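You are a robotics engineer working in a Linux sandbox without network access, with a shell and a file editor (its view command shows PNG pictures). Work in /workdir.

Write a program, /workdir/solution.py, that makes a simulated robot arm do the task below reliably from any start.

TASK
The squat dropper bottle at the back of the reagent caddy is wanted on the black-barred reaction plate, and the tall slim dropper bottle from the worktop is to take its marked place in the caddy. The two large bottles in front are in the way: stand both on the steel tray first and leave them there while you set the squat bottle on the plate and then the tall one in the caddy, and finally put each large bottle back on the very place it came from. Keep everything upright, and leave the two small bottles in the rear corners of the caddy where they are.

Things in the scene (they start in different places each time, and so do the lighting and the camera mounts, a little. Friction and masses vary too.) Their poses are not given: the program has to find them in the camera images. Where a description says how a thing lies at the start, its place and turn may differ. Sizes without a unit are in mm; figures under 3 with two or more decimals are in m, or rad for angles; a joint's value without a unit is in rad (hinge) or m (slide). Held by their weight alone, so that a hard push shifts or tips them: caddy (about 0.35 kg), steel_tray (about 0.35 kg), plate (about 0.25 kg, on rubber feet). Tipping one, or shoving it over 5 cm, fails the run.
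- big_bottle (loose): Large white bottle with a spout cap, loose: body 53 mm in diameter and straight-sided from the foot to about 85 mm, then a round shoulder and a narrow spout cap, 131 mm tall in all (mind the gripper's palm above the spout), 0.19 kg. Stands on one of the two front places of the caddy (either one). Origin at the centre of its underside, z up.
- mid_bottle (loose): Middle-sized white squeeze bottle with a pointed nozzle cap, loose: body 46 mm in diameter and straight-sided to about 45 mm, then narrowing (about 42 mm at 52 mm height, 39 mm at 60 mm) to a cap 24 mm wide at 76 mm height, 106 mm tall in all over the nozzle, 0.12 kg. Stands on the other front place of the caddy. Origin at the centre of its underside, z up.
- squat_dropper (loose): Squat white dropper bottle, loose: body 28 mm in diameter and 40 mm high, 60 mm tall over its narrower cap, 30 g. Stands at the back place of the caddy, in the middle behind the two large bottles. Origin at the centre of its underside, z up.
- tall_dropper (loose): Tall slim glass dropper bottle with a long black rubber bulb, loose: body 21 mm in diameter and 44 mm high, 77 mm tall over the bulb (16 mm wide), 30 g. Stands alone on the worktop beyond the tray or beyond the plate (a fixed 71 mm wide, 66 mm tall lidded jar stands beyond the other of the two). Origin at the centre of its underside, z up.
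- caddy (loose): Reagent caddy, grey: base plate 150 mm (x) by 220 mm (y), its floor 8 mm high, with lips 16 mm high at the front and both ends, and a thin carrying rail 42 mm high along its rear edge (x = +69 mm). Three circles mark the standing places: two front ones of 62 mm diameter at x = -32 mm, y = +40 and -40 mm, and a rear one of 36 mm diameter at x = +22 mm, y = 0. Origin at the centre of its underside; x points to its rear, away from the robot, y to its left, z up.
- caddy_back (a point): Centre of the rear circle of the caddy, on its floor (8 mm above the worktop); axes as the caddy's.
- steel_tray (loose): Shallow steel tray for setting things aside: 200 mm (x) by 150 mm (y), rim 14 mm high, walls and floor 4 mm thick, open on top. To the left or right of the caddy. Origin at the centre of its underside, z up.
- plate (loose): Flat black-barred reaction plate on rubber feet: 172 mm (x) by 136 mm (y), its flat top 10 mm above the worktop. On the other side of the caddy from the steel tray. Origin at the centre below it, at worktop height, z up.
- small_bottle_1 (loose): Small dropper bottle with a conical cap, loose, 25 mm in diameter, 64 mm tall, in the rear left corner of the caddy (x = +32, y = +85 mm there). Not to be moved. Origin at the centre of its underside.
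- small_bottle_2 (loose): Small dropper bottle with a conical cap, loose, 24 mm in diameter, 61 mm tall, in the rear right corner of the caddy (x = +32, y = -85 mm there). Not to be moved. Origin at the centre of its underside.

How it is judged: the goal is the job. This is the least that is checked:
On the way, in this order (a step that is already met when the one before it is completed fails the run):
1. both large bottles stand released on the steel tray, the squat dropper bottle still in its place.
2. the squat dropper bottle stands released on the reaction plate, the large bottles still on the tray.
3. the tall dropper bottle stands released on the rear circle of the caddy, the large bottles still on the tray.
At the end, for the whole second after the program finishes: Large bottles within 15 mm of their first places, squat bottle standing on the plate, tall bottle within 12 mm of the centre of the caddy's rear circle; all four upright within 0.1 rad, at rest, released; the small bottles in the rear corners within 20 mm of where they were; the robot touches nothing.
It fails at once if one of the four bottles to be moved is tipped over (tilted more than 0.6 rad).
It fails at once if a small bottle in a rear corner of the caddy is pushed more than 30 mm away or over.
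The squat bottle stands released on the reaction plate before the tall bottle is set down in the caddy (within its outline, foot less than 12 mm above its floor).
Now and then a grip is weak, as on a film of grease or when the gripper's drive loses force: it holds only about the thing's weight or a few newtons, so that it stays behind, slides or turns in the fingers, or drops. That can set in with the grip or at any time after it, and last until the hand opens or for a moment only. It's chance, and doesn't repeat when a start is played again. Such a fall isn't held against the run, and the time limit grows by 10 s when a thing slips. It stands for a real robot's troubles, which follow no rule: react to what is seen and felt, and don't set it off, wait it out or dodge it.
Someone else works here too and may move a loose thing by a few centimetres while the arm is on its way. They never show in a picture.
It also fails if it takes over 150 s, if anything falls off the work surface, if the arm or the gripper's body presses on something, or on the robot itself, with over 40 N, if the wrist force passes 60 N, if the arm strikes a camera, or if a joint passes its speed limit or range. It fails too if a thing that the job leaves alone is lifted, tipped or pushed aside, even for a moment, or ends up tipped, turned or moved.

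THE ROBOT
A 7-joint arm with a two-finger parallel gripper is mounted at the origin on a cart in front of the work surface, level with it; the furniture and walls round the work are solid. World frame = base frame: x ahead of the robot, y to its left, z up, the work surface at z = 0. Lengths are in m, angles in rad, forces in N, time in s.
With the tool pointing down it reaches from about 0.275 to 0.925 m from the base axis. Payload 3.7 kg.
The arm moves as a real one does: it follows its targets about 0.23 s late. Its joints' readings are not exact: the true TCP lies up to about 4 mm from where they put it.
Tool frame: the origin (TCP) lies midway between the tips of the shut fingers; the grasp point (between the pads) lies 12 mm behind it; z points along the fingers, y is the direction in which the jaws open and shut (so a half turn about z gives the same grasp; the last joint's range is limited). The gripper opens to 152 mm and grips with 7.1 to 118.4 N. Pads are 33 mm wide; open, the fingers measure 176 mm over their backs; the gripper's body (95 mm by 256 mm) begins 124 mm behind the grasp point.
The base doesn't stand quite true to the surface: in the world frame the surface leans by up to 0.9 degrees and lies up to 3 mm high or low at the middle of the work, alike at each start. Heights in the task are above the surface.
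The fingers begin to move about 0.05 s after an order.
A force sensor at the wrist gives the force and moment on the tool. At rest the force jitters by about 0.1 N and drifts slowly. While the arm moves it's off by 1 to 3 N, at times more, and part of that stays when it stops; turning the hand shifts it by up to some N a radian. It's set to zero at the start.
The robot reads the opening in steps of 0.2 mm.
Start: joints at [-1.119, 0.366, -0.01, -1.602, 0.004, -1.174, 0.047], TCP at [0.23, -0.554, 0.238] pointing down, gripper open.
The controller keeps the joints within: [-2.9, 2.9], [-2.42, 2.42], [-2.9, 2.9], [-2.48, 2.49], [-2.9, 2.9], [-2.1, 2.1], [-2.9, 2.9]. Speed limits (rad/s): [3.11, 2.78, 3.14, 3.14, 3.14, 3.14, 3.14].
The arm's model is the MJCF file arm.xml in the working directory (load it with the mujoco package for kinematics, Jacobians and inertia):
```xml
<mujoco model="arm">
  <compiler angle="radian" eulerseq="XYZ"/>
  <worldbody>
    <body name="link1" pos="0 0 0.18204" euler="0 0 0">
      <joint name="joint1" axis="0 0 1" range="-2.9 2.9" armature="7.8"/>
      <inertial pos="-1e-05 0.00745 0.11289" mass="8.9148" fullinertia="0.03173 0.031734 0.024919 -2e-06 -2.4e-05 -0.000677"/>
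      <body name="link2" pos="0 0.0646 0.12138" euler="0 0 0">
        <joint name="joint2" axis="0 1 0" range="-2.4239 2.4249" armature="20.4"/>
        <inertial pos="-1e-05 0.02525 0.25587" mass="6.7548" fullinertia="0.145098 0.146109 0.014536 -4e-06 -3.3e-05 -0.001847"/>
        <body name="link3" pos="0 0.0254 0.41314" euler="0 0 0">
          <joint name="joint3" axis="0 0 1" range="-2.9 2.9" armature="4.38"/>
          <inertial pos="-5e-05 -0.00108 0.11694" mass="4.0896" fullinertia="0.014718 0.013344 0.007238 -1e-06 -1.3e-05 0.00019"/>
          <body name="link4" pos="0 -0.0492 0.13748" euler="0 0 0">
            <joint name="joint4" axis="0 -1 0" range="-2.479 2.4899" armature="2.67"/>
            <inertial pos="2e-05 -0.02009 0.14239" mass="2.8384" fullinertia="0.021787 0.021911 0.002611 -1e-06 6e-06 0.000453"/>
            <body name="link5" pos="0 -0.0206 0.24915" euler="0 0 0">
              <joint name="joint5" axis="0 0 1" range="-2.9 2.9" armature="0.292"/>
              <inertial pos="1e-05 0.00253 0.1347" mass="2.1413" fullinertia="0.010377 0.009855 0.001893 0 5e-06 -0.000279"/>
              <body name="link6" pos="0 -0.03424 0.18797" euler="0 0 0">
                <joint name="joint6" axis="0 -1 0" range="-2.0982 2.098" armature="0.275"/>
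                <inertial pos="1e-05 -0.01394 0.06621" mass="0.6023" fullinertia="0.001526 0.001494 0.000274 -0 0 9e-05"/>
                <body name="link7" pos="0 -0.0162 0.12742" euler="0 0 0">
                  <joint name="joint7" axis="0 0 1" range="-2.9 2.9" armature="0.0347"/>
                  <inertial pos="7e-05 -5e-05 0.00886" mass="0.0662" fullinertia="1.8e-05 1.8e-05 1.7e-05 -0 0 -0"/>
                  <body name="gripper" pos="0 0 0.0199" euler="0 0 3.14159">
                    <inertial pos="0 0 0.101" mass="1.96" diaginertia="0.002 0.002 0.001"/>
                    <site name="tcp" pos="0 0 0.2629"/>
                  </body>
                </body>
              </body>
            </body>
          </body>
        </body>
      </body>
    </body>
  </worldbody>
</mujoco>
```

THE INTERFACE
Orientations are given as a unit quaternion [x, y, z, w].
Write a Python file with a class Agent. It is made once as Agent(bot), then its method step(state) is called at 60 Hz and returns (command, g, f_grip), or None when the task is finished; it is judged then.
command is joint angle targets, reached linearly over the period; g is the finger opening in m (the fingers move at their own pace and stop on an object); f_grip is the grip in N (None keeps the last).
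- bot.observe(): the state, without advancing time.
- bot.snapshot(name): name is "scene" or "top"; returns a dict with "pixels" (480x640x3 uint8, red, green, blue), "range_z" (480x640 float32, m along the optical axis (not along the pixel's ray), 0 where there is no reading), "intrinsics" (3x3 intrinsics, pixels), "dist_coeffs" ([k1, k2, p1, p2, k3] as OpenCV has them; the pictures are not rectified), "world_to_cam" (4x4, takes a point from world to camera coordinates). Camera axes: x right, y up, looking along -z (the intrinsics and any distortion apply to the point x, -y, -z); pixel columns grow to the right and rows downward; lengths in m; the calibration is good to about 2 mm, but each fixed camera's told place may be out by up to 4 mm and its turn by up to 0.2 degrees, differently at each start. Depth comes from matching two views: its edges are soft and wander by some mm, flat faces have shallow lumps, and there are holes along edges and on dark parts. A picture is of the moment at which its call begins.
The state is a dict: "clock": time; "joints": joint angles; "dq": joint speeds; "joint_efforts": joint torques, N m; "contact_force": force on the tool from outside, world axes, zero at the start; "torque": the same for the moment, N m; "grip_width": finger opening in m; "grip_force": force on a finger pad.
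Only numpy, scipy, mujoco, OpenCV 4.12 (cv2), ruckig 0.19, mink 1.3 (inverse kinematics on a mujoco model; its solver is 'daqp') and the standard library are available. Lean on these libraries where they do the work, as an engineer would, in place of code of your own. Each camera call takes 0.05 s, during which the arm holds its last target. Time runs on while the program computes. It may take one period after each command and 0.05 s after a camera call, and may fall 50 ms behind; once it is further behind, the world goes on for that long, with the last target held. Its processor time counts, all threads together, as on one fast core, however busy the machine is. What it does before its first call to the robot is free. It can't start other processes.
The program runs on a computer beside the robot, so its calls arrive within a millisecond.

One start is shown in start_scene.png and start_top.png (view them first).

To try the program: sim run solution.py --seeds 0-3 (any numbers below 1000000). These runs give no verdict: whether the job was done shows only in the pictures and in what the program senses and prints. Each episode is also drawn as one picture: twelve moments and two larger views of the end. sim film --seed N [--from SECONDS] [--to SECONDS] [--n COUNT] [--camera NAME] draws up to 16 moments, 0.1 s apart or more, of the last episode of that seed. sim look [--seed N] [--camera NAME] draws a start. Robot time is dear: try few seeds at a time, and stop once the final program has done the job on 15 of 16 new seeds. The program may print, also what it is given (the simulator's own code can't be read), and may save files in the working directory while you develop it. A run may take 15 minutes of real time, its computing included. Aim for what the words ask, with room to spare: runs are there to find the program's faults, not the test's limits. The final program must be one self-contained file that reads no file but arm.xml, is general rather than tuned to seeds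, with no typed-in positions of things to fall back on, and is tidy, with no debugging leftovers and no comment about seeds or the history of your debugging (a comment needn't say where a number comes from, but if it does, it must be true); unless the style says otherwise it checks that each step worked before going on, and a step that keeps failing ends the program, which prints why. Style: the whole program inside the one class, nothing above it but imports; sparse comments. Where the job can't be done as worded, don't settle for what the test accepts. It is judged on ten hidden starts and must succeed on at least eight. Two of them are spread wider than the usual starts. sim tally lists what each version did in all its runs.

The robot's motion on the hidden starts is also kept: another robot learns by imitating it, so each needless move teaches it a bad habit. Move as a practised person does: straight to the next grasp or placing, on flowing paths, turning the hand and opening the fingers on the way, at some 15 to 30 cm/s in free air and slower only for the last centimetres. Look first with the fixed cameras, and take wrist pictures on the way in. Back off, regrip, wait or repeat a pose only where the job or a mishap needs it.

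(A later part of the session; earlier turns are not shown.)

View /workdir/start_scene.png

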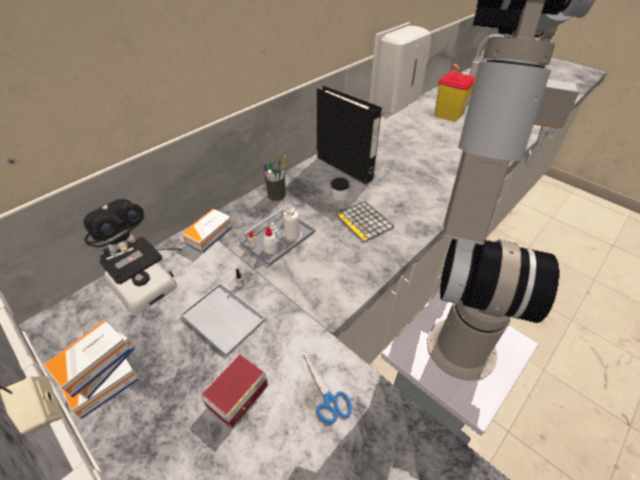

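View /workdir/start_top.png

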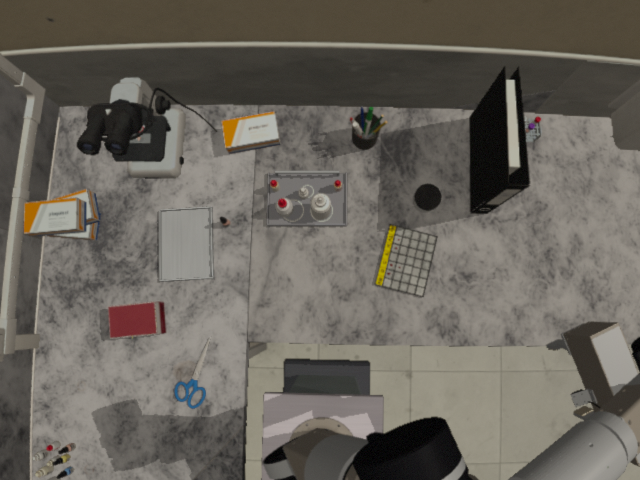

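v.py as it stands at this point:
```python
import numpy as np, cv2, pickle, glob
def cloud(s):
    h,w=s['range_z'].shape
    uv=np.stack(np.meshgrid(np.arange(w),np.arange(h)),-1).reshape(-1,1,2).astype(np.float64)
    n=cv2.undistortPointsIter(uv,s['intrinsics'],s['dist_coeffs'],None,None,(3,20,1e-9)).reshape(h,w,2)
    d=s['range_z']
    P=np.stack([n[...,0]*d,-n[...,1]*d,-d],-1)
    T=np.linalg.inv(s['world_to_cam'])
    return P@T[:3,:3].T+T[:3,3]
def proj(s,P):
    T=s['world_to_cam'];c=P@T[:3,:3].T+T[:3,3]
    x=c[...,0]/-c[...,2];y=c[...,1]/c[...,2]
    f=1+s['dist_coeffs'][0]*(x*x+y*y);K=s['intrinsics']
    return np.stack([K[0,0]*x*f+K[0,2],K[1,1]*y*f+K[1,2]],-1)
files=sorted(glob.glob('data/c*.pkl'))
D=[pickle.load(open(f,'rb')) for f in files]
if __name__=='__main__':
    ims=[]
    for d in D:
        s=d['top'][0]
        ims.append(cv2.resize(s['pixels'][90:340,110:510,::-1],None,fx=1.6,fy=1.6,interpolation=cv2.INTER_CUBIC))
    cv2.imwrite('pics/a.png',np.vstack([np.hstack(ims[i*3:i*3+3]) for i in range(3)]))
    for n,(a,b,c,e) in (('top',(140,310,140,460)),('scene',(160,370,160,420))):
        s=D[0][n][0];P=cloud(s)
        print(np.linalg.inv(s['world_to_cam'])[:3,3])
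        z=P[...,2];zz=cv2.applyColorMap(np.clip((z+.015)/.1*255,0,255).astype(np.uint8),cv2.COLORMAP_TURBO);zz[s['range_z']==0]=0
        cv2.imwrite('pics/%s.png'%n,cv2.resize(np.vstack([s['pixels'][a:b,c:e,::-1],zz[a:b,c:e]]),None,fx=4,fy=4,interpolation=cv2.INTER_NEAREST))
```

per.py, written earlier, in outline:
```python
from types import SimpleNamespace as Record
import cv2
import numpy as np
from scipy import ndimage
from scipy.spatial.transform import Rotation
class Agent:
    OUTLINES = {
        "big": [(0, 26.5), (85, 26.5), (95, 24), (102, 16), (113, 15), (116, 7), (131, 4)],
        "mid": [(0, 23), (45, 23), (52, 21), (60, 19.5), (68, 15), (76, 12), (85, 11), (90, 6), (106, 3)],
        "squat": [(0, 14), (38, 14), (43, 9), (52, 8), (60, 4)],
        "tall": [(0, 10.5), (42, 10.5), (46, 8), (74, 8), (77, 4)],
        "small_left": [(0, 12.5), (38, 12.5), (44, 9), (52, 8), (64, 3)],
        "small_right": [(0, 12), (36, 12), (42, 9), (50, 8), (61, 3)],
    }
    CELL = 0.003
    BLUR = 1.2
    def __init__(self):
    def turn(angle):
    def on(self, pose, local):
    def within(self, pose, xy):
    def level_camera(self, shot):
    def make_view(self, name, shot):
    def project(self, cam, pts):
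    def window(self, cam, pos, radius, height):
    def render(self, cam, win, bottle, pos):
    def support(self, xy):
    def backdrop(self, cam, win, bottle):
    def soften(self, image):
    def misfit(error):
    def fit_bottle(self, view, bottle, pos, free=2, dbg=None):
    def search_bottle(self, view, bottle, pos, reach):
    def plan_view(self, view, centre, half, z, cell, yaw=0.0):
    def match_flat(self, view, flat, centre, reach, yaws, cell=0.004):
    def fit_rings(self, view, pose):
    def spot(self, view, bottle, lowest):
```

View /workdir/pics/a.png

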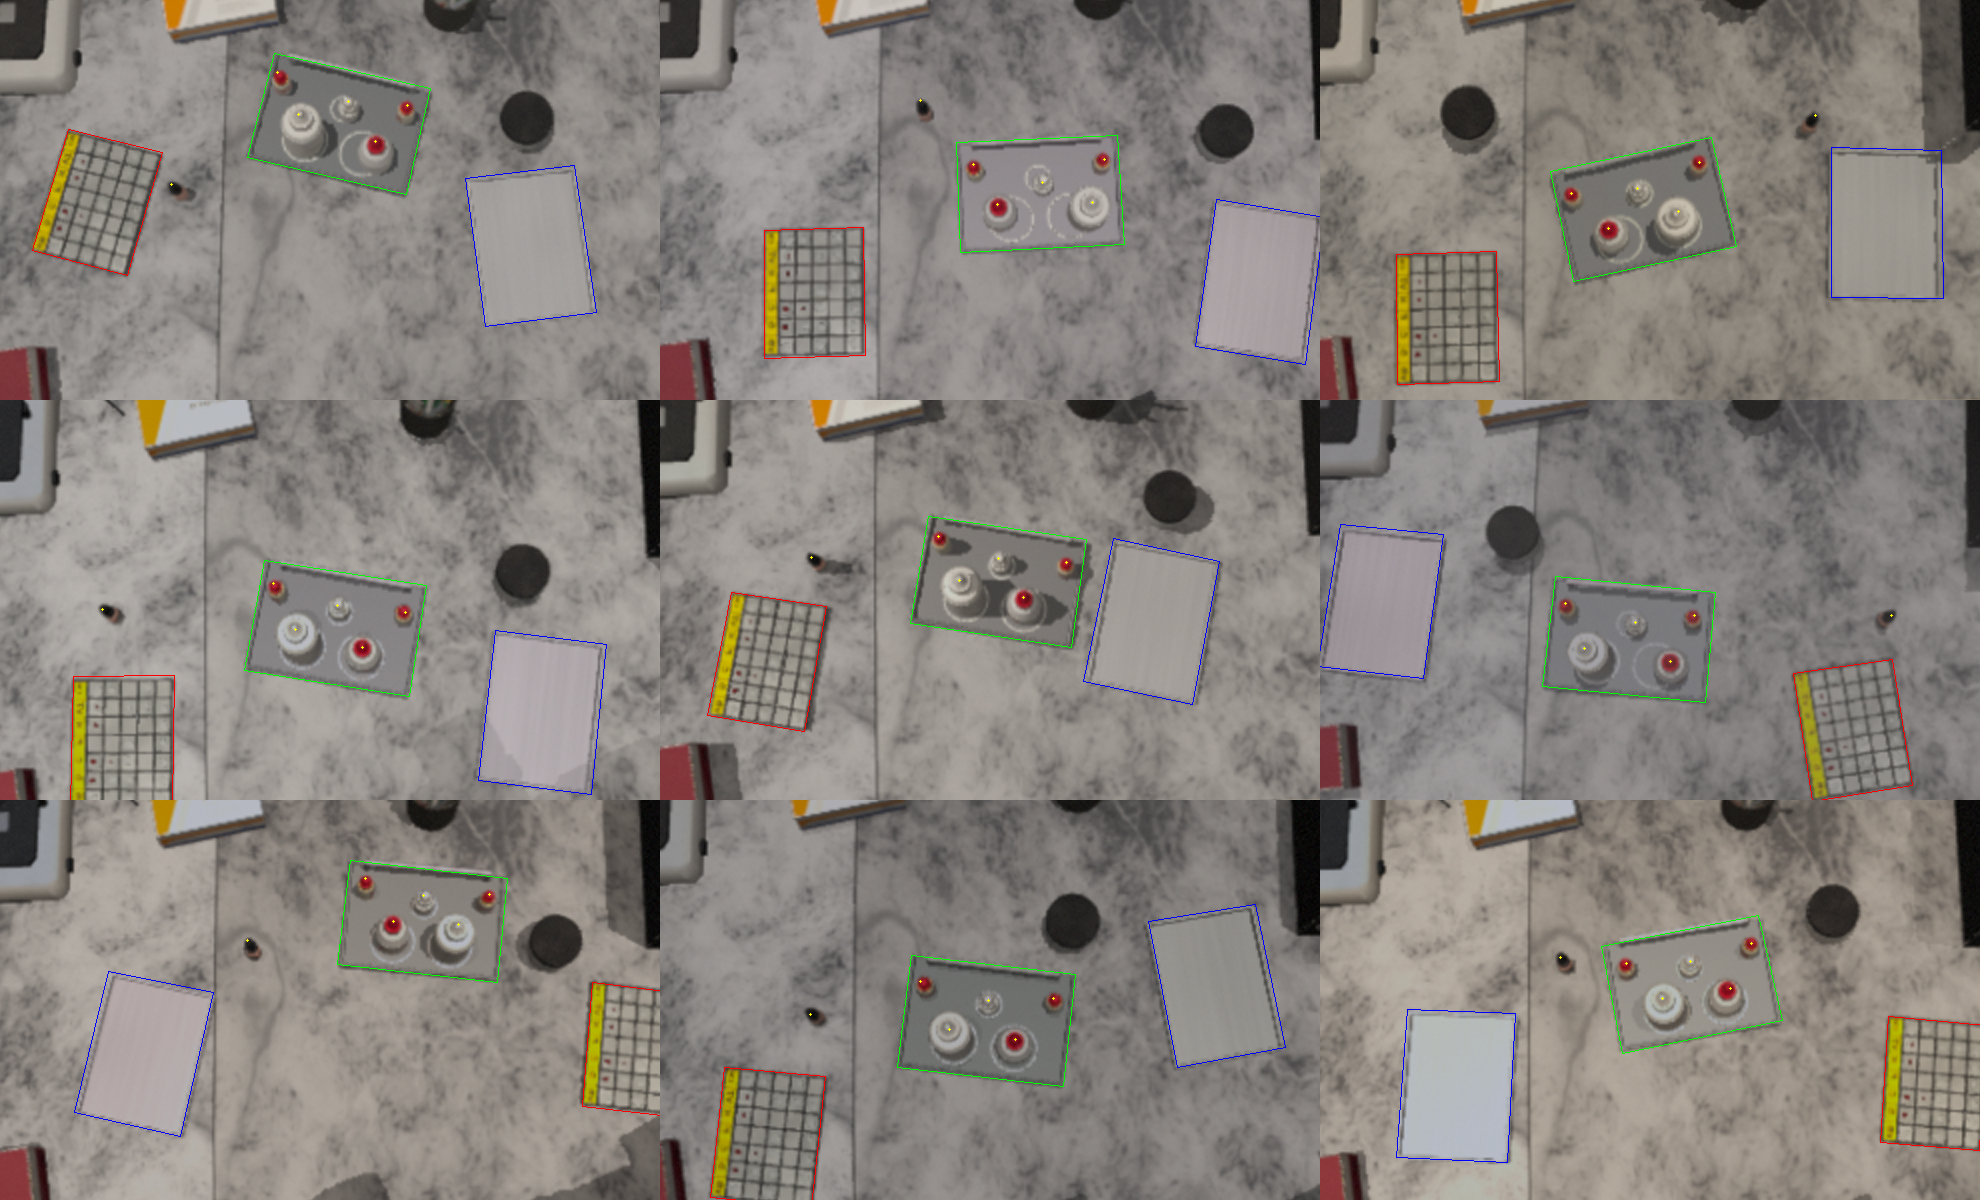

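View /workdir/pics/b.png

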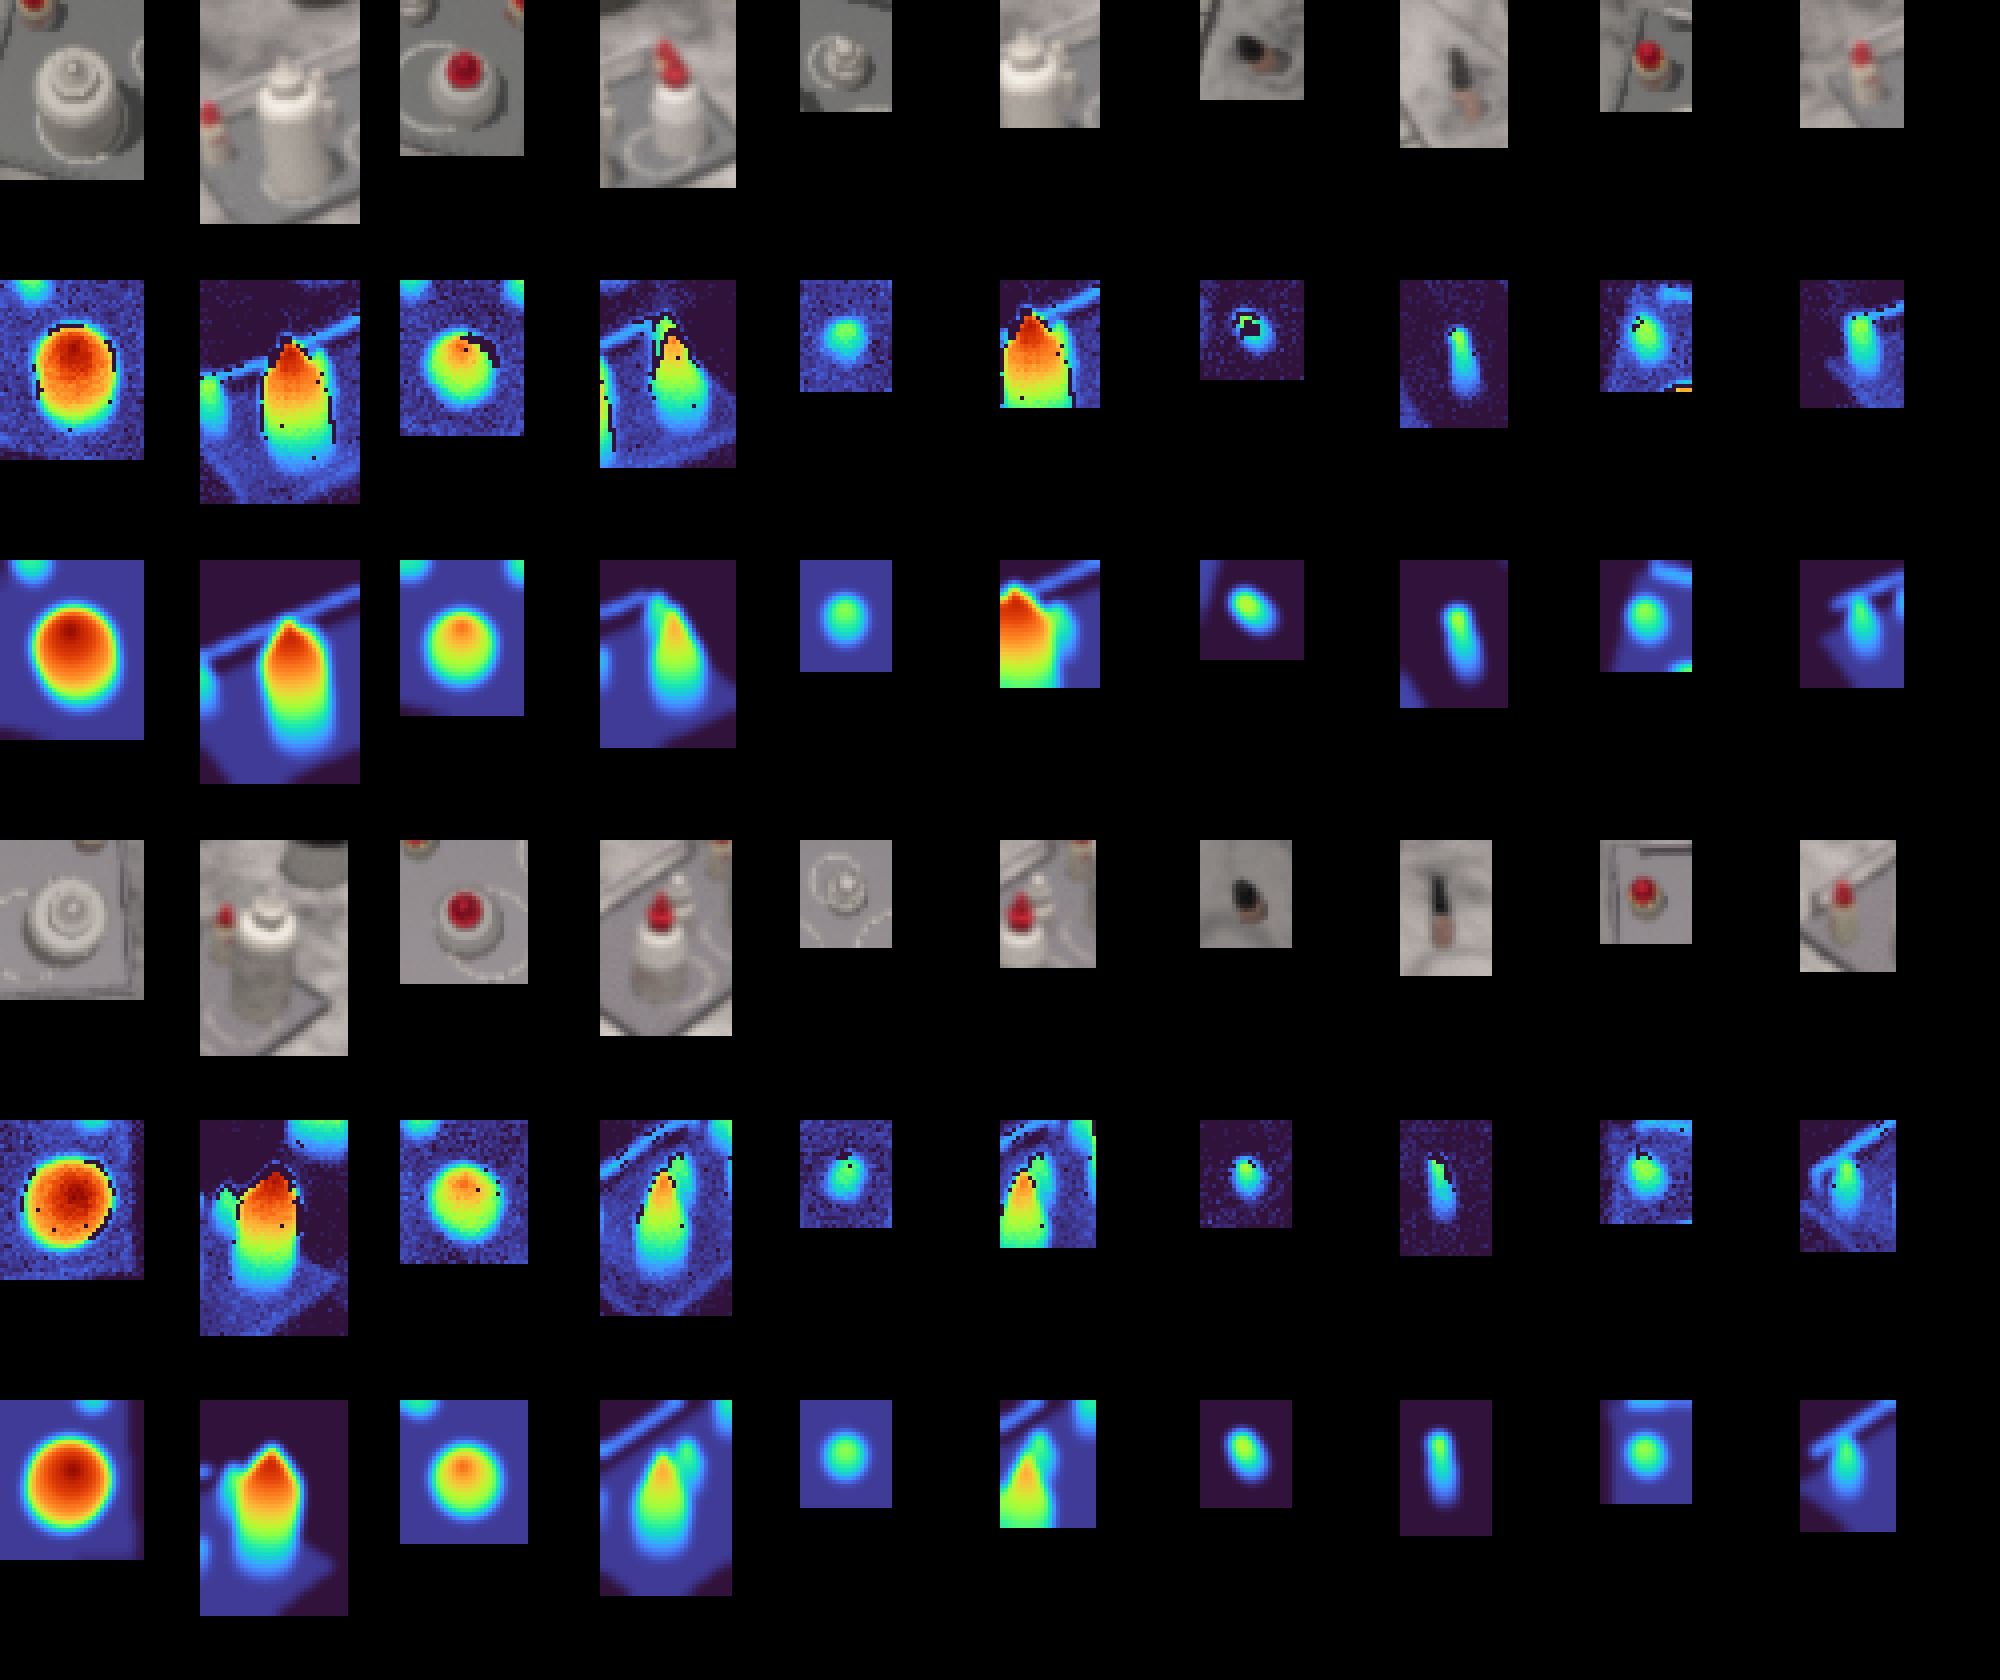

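```bash
cd /workdir; cat > t2.py <<'E'
from v import *
import per,io,contextlib
from scipy.optimize import least_squares
np.set_printoptions(suppress=True,precision=1,linewidth=200)
S={}
for d in D:
    a=per.Agent()
    V=[a.make_view(n,d[n][k]) for k in(0,1) for n in('top','scene')]
    with contextlib.redirect_stdout(io.StringIO()): a.survey(V[0],V[1])
    for b in a.bottles.values():
        for v in V[:2]:
            f=a.fit_bottle(v,b,b.pos)
            if f.match<.15: continue
            w=a.window(v.cam,f.pos,b.radius+.005,b.height)
            S.setdefault(b.name,[]).append((v,w,f.pos,a.backdrop(v.cam,w,b)))
for n,L in S.items():
    b=a.bottles[n];z,r=np.array(a.OUTLINES[n],float).T
    def f(p):
        b.radii=np.interp(b.levels,z/1e3,p[1:]/1e3);a.BLUR=p[0]
        return np.concatenate([(v.height[w]-a.soften(np.maximum(bk,a.render(v.cam,w,b,pos))))[v.valid[w]] for v,w,pos,bk in L]+[(p[1:]-r)*.003])*1e3
    p0=np.r_[1.2,r];o=least_squares(f,p0,loss='soft_l1',f_scale=4,diff_step=.02)
    print(n,z,o.x,np.abs(f(p0)).mean(),np.abs(o.fun).mean())
E
python t2.py
```

```text
big [  0.  85.  95. 102. 113. 116. 131.] [ 1.1 26.8 26.6 24.4  9.9 15.5 10.2  3.2] 4.319649635516533 4.262304288137893
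mid [  0.  45.  52.  60.  68.  76.  85.  90. 106.] [ 1.  23.5 23.6 20.  18.5 13.8 11.8 12.   7.2  3.9] 4.092435609596381 3.9777753162496805
squat [ 0. 38. 43. 52. 60.] [ 1.1 13.8 13.3  6.2  7.8  4.8] 5.066286593770942 4.929510126684771
tall [ 0. 42. 46. 74. 77.] [ 1.1 10.   9.6  7.2  5.8  5.3] 3.380559457127636 2.9360509683160774
small_left [ 0. 38. 44. 52. 64.] [ 1.2 13.5 11.9  9.5  9.3  3.8] 3.889437564686291 3.8445001268284473
small_right [ 0. 36. 42. 50. 61.] [ 1.1 12.6 12.5  8.5  8.2  2.9] 5.116053359828428 5.062964057062931
```

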